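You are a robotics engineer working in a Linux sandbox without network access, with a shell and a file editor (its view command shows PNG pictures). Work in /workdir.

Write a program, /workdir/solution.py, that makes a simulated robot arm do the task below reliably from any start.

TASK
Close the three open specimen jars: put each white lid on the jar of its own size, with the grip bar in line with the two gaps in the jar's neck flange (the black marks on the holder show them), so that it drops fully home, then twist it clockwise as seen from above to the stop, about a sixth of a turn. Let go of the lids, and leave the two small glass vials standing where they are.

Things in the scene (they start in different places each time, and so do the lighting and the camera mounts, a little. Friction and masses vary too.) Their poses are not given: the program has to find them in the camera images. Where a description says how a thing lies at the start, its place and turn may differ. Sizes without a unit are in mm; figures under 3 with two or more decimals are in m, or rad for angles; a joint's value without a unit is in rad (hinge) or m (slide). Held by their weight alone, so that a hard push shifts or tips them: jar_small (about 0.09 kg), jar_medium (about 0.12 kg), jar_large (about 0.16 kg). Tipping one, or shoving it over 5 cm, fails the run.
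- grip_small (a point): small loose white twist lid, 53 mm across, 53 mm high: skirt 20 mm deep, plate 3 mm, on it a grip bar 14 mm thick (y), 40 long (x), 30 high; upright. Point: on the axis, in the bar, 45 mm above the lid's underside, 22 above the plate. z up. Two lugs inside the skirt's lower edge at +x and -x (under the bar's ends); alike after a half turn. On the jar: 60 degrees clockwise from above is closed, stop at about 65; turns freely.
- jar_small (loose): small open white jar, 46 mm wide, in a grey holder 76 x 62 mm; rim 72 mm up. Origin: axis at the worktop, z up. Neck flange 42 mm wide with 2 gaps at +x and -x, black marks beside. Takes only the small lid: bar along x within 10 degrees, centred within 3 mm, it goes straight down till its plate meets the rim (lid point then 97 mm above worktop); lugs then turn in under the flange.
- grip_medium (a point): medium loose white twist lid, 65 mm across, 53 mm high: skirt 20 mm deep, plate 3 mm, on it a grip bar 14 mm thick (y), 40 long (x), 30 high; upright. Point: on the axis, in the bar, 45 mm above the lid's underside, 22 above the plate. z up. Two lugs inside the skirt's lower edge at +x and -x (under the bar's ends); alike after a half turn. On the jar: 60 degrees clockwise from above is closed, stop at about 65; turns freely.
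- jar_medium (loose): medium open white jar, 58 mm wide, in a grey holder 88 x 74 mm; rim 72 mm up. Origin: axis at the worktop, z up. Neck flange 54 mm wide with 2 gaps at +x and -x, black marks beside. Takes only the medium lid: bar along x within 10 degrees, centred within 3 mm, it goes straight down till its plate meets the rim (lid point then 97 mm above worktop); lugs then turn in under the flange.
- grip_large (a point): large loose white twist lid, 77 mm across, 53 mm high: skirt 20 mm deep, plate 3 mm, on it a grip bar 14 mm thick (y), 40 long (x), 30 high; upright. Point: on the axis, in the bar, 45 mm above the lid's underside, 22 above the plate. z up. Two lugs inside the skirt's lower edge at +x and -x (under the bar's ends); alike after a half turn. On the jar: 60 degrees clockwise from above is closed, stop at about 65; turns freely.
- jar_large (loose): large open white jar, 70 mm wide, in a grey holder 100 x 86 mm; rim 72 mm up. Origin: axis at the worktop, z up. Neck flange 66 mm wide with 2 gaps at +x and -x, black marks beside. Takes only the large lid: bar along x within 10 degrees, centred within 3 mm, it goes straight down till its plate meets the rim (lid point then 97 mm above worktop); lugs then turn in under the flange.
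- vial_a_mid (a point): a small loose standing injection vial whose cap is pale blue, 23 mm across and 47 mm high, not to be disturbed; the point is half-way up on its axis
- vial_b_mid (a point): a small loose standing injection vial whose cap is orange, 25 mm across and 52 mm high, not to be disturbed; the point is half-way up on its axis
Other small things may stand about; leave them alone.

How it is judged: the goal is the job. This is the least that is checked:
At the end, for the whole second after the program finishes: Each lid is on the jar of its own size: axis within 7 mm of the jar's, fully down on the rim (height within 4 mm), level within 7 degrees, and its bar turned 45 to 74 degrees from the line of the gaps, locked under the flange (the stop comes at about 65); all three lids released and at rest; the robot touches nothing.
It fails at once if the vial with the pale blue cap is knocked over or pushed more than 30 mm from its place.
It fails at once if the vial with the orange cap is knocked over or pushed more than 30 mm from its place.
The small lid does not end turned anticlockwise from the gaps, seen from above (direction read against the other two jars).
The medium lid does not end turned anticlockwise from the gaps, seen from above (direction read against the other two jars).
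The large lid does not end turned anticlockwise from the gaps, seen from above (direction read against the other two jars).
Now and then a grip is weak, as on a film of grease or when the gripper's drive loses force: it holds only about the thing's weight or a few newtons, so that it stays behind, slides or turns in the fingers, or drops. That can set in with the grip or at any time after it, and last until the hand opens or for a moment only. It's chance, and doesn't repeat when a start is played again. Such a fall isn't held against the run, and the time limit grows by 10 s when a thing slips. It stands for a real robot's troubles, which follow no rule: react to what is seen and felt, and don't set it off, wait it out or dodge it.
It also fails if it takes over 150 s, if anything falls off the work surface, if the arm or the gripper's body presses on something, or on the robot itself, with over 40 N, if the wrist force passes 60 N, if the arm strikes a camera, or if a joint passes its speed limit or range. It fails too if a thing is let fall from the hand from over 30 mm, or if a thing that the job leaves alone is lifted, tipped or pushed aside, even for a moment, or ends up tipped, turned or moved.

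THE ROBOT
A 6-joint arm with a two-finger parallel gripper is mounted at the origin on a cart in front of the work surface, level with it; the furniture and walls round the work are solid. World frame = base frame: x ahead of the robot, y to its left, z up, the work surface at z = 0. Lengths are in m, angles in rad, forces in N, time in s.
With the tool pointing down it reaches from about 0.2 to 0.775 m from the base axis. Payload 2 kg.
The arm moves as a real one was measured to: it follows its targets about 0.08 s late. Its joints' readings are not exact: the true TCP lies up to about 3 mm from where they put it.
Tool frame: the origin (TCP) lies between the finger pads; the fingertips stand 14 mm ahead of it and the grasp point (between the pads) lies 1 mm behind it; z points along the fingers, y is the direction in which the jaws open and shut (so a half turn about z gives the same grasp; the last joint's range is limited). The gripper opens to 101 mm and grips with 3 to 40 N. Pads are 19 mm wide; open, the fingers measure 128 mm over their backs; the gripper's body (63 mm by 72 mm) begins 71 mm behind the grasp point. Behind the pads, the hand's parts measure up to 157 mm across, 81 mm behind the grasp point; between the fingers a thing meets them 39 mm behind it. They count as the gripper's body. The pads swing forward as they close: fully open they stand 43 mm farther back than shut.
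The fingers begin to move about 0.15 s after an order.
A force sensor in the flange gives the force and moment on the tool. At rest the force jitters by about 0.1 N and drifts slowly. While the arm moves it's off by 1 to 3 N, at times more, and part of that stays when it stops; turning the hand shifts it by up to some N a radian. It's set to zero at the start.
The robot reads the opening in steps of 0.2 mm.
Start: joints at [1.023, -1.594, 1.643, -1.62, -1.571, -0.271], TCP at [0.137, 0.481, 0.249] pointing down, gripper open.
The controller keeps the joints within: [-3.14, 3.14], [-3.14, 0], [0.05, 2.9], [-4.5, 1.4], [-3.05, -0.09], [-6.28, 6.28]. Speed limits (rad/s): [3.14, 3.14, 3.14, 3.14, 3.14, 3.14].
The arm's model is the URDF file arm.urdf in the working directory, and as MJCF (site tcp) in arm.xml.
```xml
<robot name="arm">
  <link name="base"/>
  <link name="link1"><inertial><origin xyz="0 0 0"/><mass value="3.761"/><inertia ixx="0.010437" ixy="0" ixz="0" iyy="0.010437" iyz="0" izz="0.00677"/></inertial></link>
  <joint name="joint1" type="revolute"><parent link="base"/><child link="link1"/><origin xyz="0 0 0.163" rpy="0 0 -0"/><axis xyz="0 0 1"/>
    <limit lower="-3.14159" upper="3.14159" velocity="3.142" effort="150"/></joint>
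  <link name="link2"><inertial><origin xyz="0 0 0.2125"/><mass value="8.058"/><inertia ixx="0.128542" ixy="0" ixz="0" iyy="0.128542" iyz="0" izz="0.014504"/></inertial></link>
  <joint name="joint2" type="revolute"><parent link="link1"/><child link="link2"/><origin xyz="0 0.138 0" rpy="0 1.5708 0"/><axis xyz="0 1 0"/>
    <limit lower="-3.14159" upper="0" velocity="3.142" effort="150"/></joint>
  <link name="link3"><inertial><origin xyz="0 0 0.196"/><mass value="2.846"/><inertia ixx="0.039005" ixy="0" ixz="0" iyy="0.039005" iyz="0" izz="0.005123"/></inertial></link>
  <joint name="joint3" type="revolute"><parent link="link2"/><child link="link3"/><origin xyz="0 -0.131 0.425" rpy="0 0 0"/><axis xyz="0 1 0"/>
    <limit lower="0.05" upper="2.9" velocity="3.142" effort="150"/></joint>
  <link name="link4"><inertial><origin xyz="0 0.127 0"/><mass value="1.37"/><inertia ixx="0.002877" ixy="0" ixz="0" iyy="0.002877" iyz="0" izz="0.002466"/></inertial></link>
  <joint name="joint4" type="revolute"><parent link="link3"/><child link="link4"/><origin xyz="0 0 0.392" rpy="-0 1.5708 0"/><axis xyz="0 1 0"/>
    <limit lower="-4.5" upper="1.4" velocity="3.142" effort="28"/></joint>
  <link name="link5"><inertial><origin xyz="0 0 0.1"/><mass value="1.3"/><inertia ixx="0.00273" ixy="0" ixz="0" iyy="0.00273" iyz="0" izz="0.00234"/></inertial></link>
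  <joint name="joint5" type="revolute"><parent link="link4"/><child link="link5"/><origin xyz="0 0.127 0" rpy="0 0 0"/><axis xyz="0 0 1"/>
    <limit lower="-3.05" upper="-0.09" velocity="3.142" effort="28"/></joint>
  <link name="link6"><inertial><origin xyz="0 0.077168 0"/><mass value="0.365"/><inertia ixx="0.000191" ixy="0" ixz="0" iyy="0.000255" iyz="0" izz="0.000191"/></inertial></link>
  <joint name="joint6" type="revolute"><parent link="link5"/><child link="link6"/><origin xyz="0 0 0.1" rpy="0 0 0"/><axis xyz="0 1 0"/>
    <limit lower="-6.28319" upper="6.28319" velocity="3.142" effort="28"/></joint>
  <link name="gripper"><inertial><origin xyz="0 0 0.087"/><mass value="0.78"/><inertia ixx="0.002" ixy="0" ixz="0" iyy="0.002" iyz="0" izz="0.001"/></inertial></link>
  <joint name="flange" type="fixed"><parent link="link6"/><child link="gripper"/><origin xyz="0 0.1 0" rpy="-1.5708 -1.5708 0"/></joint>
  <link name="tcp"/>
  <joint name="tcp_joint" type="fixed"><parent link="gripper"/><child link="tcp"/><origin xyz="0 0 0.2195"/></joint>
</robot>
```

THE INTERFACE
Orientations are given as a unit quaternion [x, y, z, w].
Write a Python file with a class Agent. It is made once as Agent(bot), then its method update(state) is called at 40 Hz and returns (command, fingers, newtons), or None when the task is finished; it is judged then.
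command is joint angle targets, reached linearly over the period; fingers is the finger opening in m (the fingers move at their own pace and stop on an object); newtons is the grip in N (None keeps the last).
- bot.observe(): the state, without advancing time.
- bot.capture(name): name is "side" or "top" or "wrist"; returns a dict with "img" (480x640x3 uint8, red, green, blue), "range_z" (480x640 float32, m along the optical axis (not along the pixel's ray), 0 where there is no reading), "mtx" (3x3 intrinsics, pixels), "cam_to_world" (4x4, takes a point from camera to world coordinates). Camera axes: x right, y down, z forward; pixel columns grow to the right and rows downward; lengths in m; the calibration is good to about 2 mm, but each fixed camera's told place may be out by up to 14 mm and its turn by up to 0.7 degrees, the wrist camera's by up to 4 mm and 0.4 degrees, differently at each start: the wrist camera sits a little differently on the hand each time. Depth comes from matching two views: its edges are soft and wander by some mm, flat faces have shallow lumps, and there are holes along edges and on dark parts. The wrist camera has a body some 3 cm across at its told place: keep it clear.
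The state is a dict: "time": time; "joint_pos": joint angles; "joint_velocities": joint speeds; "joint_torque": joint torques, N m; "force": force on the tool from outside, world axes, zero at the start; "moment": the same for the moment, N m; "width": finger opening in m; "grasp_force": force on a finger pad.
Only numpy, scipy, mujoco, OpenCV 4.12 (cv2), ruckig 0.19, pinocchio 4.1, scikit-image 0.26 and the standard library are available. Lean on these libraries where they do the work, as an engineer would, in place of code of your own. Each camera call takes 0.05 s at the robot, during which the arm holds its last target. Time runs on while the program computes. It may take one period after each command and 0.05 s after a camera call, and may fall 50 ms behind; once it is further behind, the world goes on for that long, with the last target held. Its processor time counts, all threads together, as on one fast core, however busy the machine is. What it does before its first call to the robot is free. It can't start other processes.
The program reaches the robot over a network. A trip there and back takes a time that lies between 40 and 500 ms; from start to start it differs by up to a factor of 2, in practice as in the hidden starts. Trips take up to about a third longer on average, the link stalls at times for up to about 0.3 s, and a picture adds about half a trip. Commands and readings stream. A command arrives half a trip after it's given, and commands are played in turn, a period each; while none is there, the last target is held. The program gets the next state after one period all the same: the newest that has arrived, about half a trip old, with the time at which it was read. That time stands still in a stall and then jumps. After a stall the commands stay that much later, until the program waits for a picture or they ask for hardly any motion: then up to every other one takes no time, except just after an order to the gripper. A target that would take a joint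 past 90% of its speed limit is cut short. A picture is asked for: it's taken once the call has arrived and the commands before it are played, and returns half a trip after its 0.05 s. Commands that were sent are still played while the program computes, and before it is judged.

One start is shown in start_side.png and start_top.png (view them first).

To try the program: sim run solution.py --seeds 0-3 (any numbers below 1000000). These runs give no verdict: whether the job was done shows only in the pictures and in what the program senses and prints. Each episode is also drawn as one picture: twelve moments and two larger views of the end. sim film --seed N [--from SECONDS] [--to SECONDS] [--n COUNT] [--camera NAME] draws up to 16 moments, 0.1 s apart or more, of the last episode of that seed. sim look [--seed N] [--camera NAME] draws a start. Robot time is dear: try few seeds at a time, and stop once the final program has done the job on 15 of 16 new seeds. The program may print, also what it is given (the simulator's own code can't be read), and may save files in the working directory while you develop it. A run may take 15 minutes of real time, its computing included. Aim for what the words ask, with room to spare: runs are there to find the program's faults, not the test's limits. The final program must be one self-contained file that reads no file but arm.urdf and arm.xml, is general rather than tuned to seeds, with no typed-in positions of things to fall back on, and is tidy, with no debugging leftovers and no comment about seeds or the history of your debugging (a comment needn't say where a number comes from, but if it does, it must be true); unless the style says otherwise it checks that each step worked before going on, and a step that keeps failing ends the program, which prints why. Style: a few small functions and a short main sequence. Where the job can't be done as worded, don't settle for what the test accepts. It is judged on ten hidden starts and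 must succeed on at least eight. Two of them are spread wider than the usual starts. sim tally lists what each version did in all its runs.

View /workdir/start_side.png

View /workdir/start_top.png

```bash
cd /workdir; ls -la; cat arm.xml; sim --help; nproc
```

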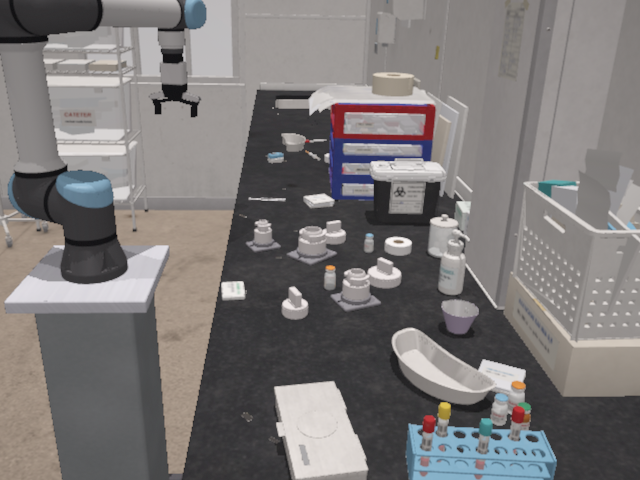

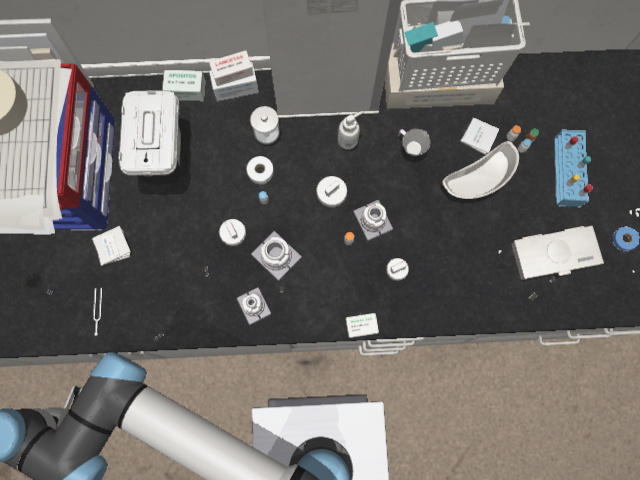

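```text
total 740
drwxr-xr-x  3 agent agent   4096 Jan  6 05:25 .
drwxr-xr-x 23 root  root    4096 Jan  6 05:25 ..
-rw-r--r--  1 agent agent   2854 Jan  1  1970 arm.urdf
-rw-r--r--  1 agent agent   1909 Jan  1  1970 arm.xml
drwxr-xr-x  2 agent agent   4096 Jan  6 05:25 pics
-rw-r--r--  1 agent agent 340292 Jan  1  1970 start_side.png
-rw-r--r--  1 agent agent 392466 Jan  1  1970 start_top.png
<mujoco model="arm">
  <compiler angle="radian" eulerseq="XYZ"/>
  <worldbody>
    <body name="link1" pos="0 0 0.163" euler="0 0 -0">
      <joint name="joint1" axis="0 0 1" range="-3.14159 3.14159" armature="2.91"/>
      <inertial pos="0 0 0" mass="3.761" fullinertia="0.010437 0.010437 0.00677 0 0 0"/>
      <body name="link2" pos="0 0.138 0" euler="0 1.5708 0">
        <joint name="joint2" axis="0 1 0" range="-3.14159 0" armature="2.91"/>
        <inertial pos="0 0 0.2125" mass="8.058" fullinertia="0.128542 0.128542 0.014504 0 0 0"/>
        <body name="link3" pos="0 -0.131 0.425" euler="0 0 0">
          <joint name="joint3" axis="0 1 0" range="0.05 2.9" armature="2.58"/>
          <inertial pos="0 0 0.196" mass="2.846" fullinertia="0.039005 0.039005 0.005123 0 0 0"/>
          <body name="link4" pos="0 0 0.392" euler="-0 1.5708 0">
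            <joint name="joint4" axis="0 1 0" range="-4.5 1.4" armature="0.302"/>
            <inertial pos="0 0.127 0" mass="1.37" fullinertia="0.002877 0.002877 0.002466 0 0 0"/>
            <body name="link5" pos="0 0.127 0" euler="0 0 0">
              <joint name="joint5" axis="0 0 1" range="-3.05 -0.09" armature="0.297"/>
              <inertial pos="0 0 0.1" mass="1.3" fullinertia="0.00273 0.00273 0.00234 0 0 0"/>
              <body name="link6" pos="0 0 0.1" euler="0 0 0">
                <joint name="joint6" axis="0 1 0" range="-6.28319 6.28319" armature="0.292"/>
                <inertial pos="0 0.077168 0" mass="0.365" fullinertia="0.000191 0.000255 0.000191 0 0 0"/>
                <body name="gripper" pos="0 0.1 0" euler="-1.5708 -1.5708 0">
                  <inertial pos="0 0 0.087" mass="0.78" diaginertia="0.002 0.002 0.001"/>
                  <site name="tcp" pos="0 0 0.2195"/>
                </body>
              </body>
            </body>
          </body>
        </body>
      </body>
    </body>
  </worldbody>
</mujoco>usage: sim [-h] {run,look,film,tally} ...

positional arguments:
  {run,look,film,tally}

options:
  -h, --help            show this help message and exit
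4
```

```bash
cd /workdir; sim run --help; sim look --help; sim film --help; sim tally --help; ls pics; python3 -V; for s in 1 2 3 4 5 6; do sim look --seed $s --camera top; done; sim look --seed 1 --camera wrist
```

```text
usage: sim run [-h] [--seeds SEEDS] [--film] program

positional arguments:
  program

options:
  -h, --help     show this help message and exit
  --seeds SEEDS
  --film
usage: sim look [-h] [--seed SEED] [--camera CAMERA]

options:
  -h, --help       show this help message and exit
  --seed SEED
  --camera CAMERA
usage: sim film [-h] [--seed SEED] [--from START] [--to STOP] [--n N]
                [--camera CAMERA]

options:
  -h, --help       show this help message and exit
  --seed SEED
  --from START
  --to STOP
  --n N
  --camera CAMERA
usage: sim tally [-h] [program]

positional arguments:
  program

options:
  -h, --help  show this help message and exit
Python 3.13.15
picture: /workdir/pics/look_1.png
picture: /workdir/pics/look_2.png
picture: /workdir/pics/look_3.png
picture: /workdir/pics/look_4.png
picture: /workdir/pics/look_5.png
picture: /workdir/pics/look_6.png
picture: /workdir/pics/look_7.png
```

```bash
cd /workdir; python3 -c "
import cv2,numpy as np
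im=[cv2.imread(f'pics/look_{i}.png') for i in range(1,8)]
print([i.shape for i in im])
cv2.imwrite('m.png',np.vstack([np.hstack(im[0:3]),np.hstack(im[3:6])]))"
```

View /workdir/m.png

View /workdir/pics/look_7.png

```text
[(480, 640, 3), (480, 640, 3), (480, 640, 3), (480, 640, 3), (480, 640, 3), (480, 640, 3), (480, 640, 3)]
```

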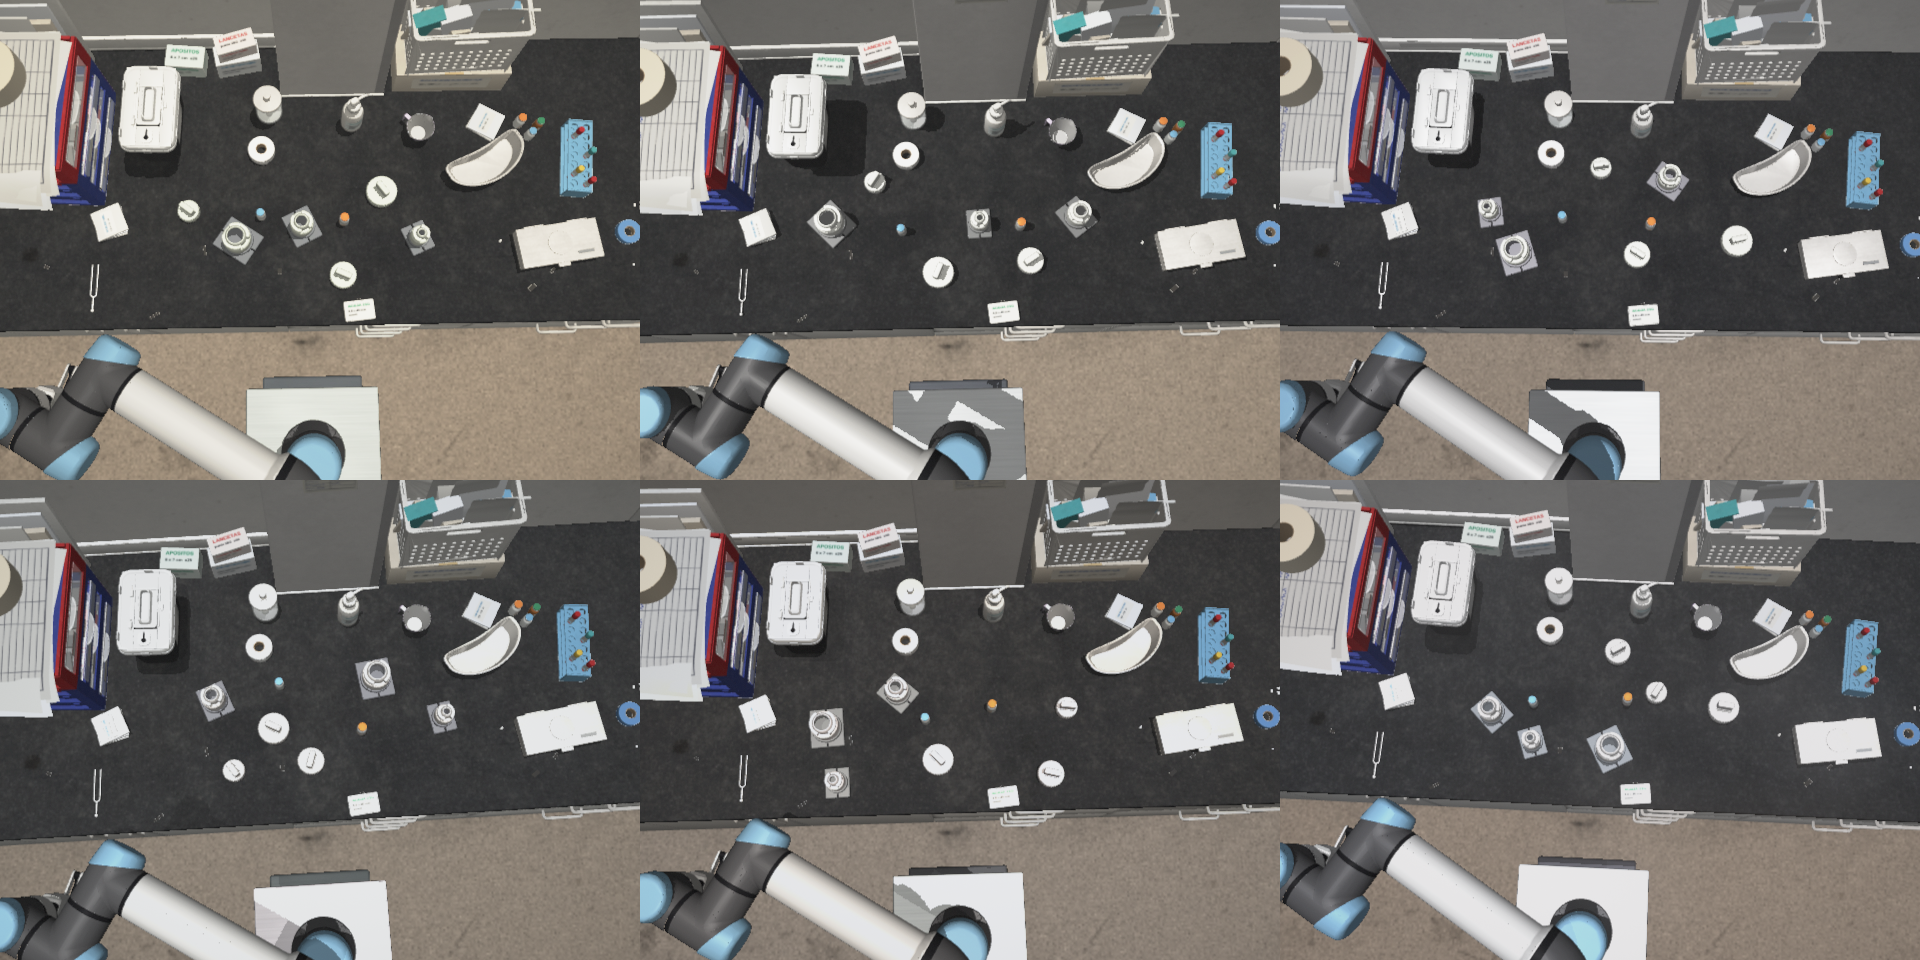

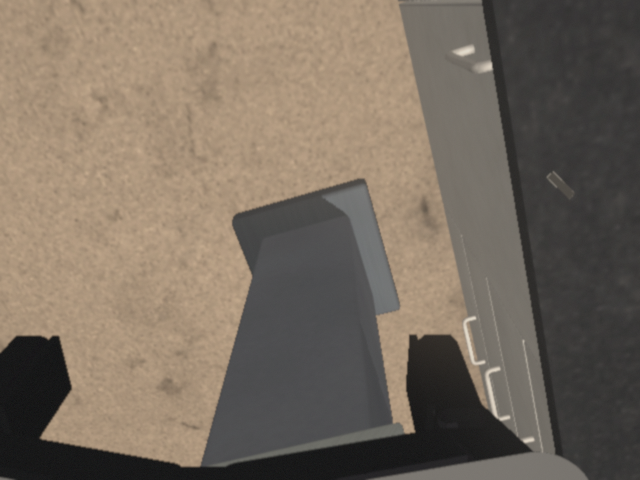

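```bash
cd /workdir; mkdir -p d; cat > probe0.py <<'E'
import numpy as np, pickle, time, mujoco
class Agent:
    def __init__(s,bot):
        s.bot=bot
        m=mujoco.MjModel.from_xml_path('arm.xml'); d=mujoco.MjData(m)
        st=bot.observe(); print(st)
        d.qpos[:]=st['joint_pos']; mujoco.mj_kinematics(m,d)
        T=np.eye(4);T[:3,:3]=d.site_xmat[0].reshape(3,3);T[:3,3]=d.site_xpos[0]
        out={}
        np.set_printoptions(precision=4,suppress=True)
        for n in ['top','side','wrist']:
            out[n]=bot.capture(n); print(n,bot.observe()['time'],out[n].keys(),out[n]['mtx'],out[n]['cam_to_world'],sep='\n')
        print(T); print(np.linalg.inv(T)@out['wrist']['cam_to_world'])
        pickle.dump(out,open(f'd/p0_{int(time.time()*1000)%100000000}.pkl','wb'))
    def update(s,st): return None
E
sim run probe0.py --seeds 1-2; ls d
```

```text
seed 1: ran (1.91 s)
  peaks (forces smoothed over 0.04 s; joint_speed as a share of its limit): {'wrist_N': 0.03, 'joint_speed': 0.0}
  printed:
    {'time': 0.0, 'joint_pos': array([ 1.0227  , -1.593888,  1.6434  , -1.620324, -1.570788, -0.271284]), 'joint_velocities': array([-2.93300810e-04,  2.55087379e-04, -6.72356087e-04,  5.14490466e-05,
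            1.40098225e-03,  7.42332045e-04]), 'joint_torque': array([  0.05612866, -21.35633871, -22.48602229,  -2.45388795,
             0.05622084,   0.04998857]), 'force': array([0., 0., 0.]), 'moment': array([0.00547204, 0.00364782, 0.00206193]), 'grasp_force': 0.0, 'width': 0.10089000000000001}
    top
    0.1583
    dict_keys(['img', 'range_z', 'mtx', 'cam_to_world'])
    [[651.1283   0.     315.3121]
     [  0.     651.1283 237.8643]
     [  0.       0.       1.    ]]
    [[-0.0187 -0.9807  0.1945  0.188 ]
     [-0.9998  0.0191  0.0003  0.0037]
     [-0.0041 -0.1944 -0.9809  1.6106]
     [ 0.      0.      0.      1.    ]]
    side
    0.35
    dict_keys(['img', 'range_z', 'mtx', 'cam_to_world'])
    [[611.3498   0.     308.0755]
     [  0.     611.3498 240.0262]
     [  0.       0.       1.    ]]
    [[ 0.9971 -0.0427  0.0623  0.4332]
     [-0.0744 -0.4119  0.9082 -1.3253]
     [-0.0131 -0.9102 -0.4139  0.6294]
     [ 0.      0.      0.      1.    ]]
    wrist
    0.5583
    dict_keys(['img', 'range_z', 'mtx', 'cam_to_world'])
    [[533.1808   0.     325.4006]
     [  0.     533.1808 244.9148]
     [  0.       0.       1.    ]]
    [[ 0.9619 -0.2489 -0.1134  0.1853]
     [-0.2735 -0.8747 -0.4001  0.5658]
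     [ 0.0004  0.4159 -0.9094  0.4101]
     [ 0.      0.      0.      1.    ]]
    [[ 0.2733  0.9619  0.      0.1366]
     [ 0.9619 -0.2733  0.      0.481 ]
     [ 0.     -0.     -1.      0.249 ]
     [ 0.      0.      0.      1.    ]]
    [[-0.0003 -0.9094 -0.4159  0.0949]
     [ 1.     -0.0004  0.0002  0.0236]
     [-0.0004 -0.4159  0.9094 -0.1612]
     [ 0.      0.      0.      1.    ]]
seed 2: ran (2.16 s)
  peaks (forces smoothed over 0.04 s; joint_speed as a share of its limit): {'wrist_N': 0.03, 'joint_speed': 0.0}
  printed:
    {'time': 0.0, 'joint_pos': array([ 1.022736, -1.593888,  1.643424, -1.6203  , -1.570824, -0.27126 ]), 'joint_velocities': array([-0.00042874, -0.000423  ,  0.00094573,  0.00048851,  0.00087473,
           -0.00100391]), 'joint_torque': array([ 4.46490719e-02, -2.14037876e+01, -2.25147677e+01, -2.46295503e+00,
            1.62233573e-03, -3.89132520e-02]), 'force': array([0., 0., 0.]), 'moment': array([-8.40020758e-05,  7.94968366e-04,  5.99480439e-04]), 'grasp_force': 0.0, 'width': 0.10089000000000001}
    top
    0.2583
    dict_keys(['img', 'range_z', 'mtx', 'cam_to_world'])
    [[651.1283   0.     315.3121]
     [  0.     651.1283 237.8643]
     [  0.       0.       1.    ]]
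    [[-0.0266 -0.9766  0.2136  0.1813]
     [-0.9996  0.0282  0.0043 -0.0076]
     [-0.0102 -0.2134 -0.9769  1.6484]
     [ 0.      0.      0.      1.    ]]
    side
    0.525
    dict_keys(['img', 'range_z', 'mtx', 'cam_to_world'])
    [[611.3498   0.     308.0755]
     [  0.     611.3498 240.0262]
     [  0.       0.       1.    ]]
    [[ 0.9968 -0.0403  0.0687  0.4405]
     [-0.0789 -0.3763  0.9231 -1.3255]
     [-0.0114 -0.9256 -0.3783  0.6259]
     [ 0.      0.      0.      1.    ]]
    wrist
    0.775
    dict_keys(['img', 'range_z', 'mtx', 'cam_to_world'])
    [[533.1808   0.     325.4006]
     [  0.     533.1808 244.9148]
     [  0.       0.       1.    ]]
    [[ 0.9619 -0.2489 -0.1134  0.1853]
     [-0.2735 -0.8747 -0.4001  0.5658]
     [ 0.0004  0.4159 -0.9094  0.4101]
     [ 0.      0.      0.      1.    ]]
    [[ 0.2733  0.9619  0.      0.1366]
     [ 0.9619 -0.2733 -0.      0.481 ]
     [-0.      0.     -1.      0.249 ]
     [ 0.      0.      0.      1.    ]]
    [[-0.0003 -0.9094 -0.4158  0.0949]
     [ 1.     -0.0004  0.0002  0.0237]
     [-0.0003 -0.4158  0.9094 -0.1612]
     [ 0.      0.      0.      1.    ]]
2 run
p0_13218698.pkl
p0_13218782.pkl
```

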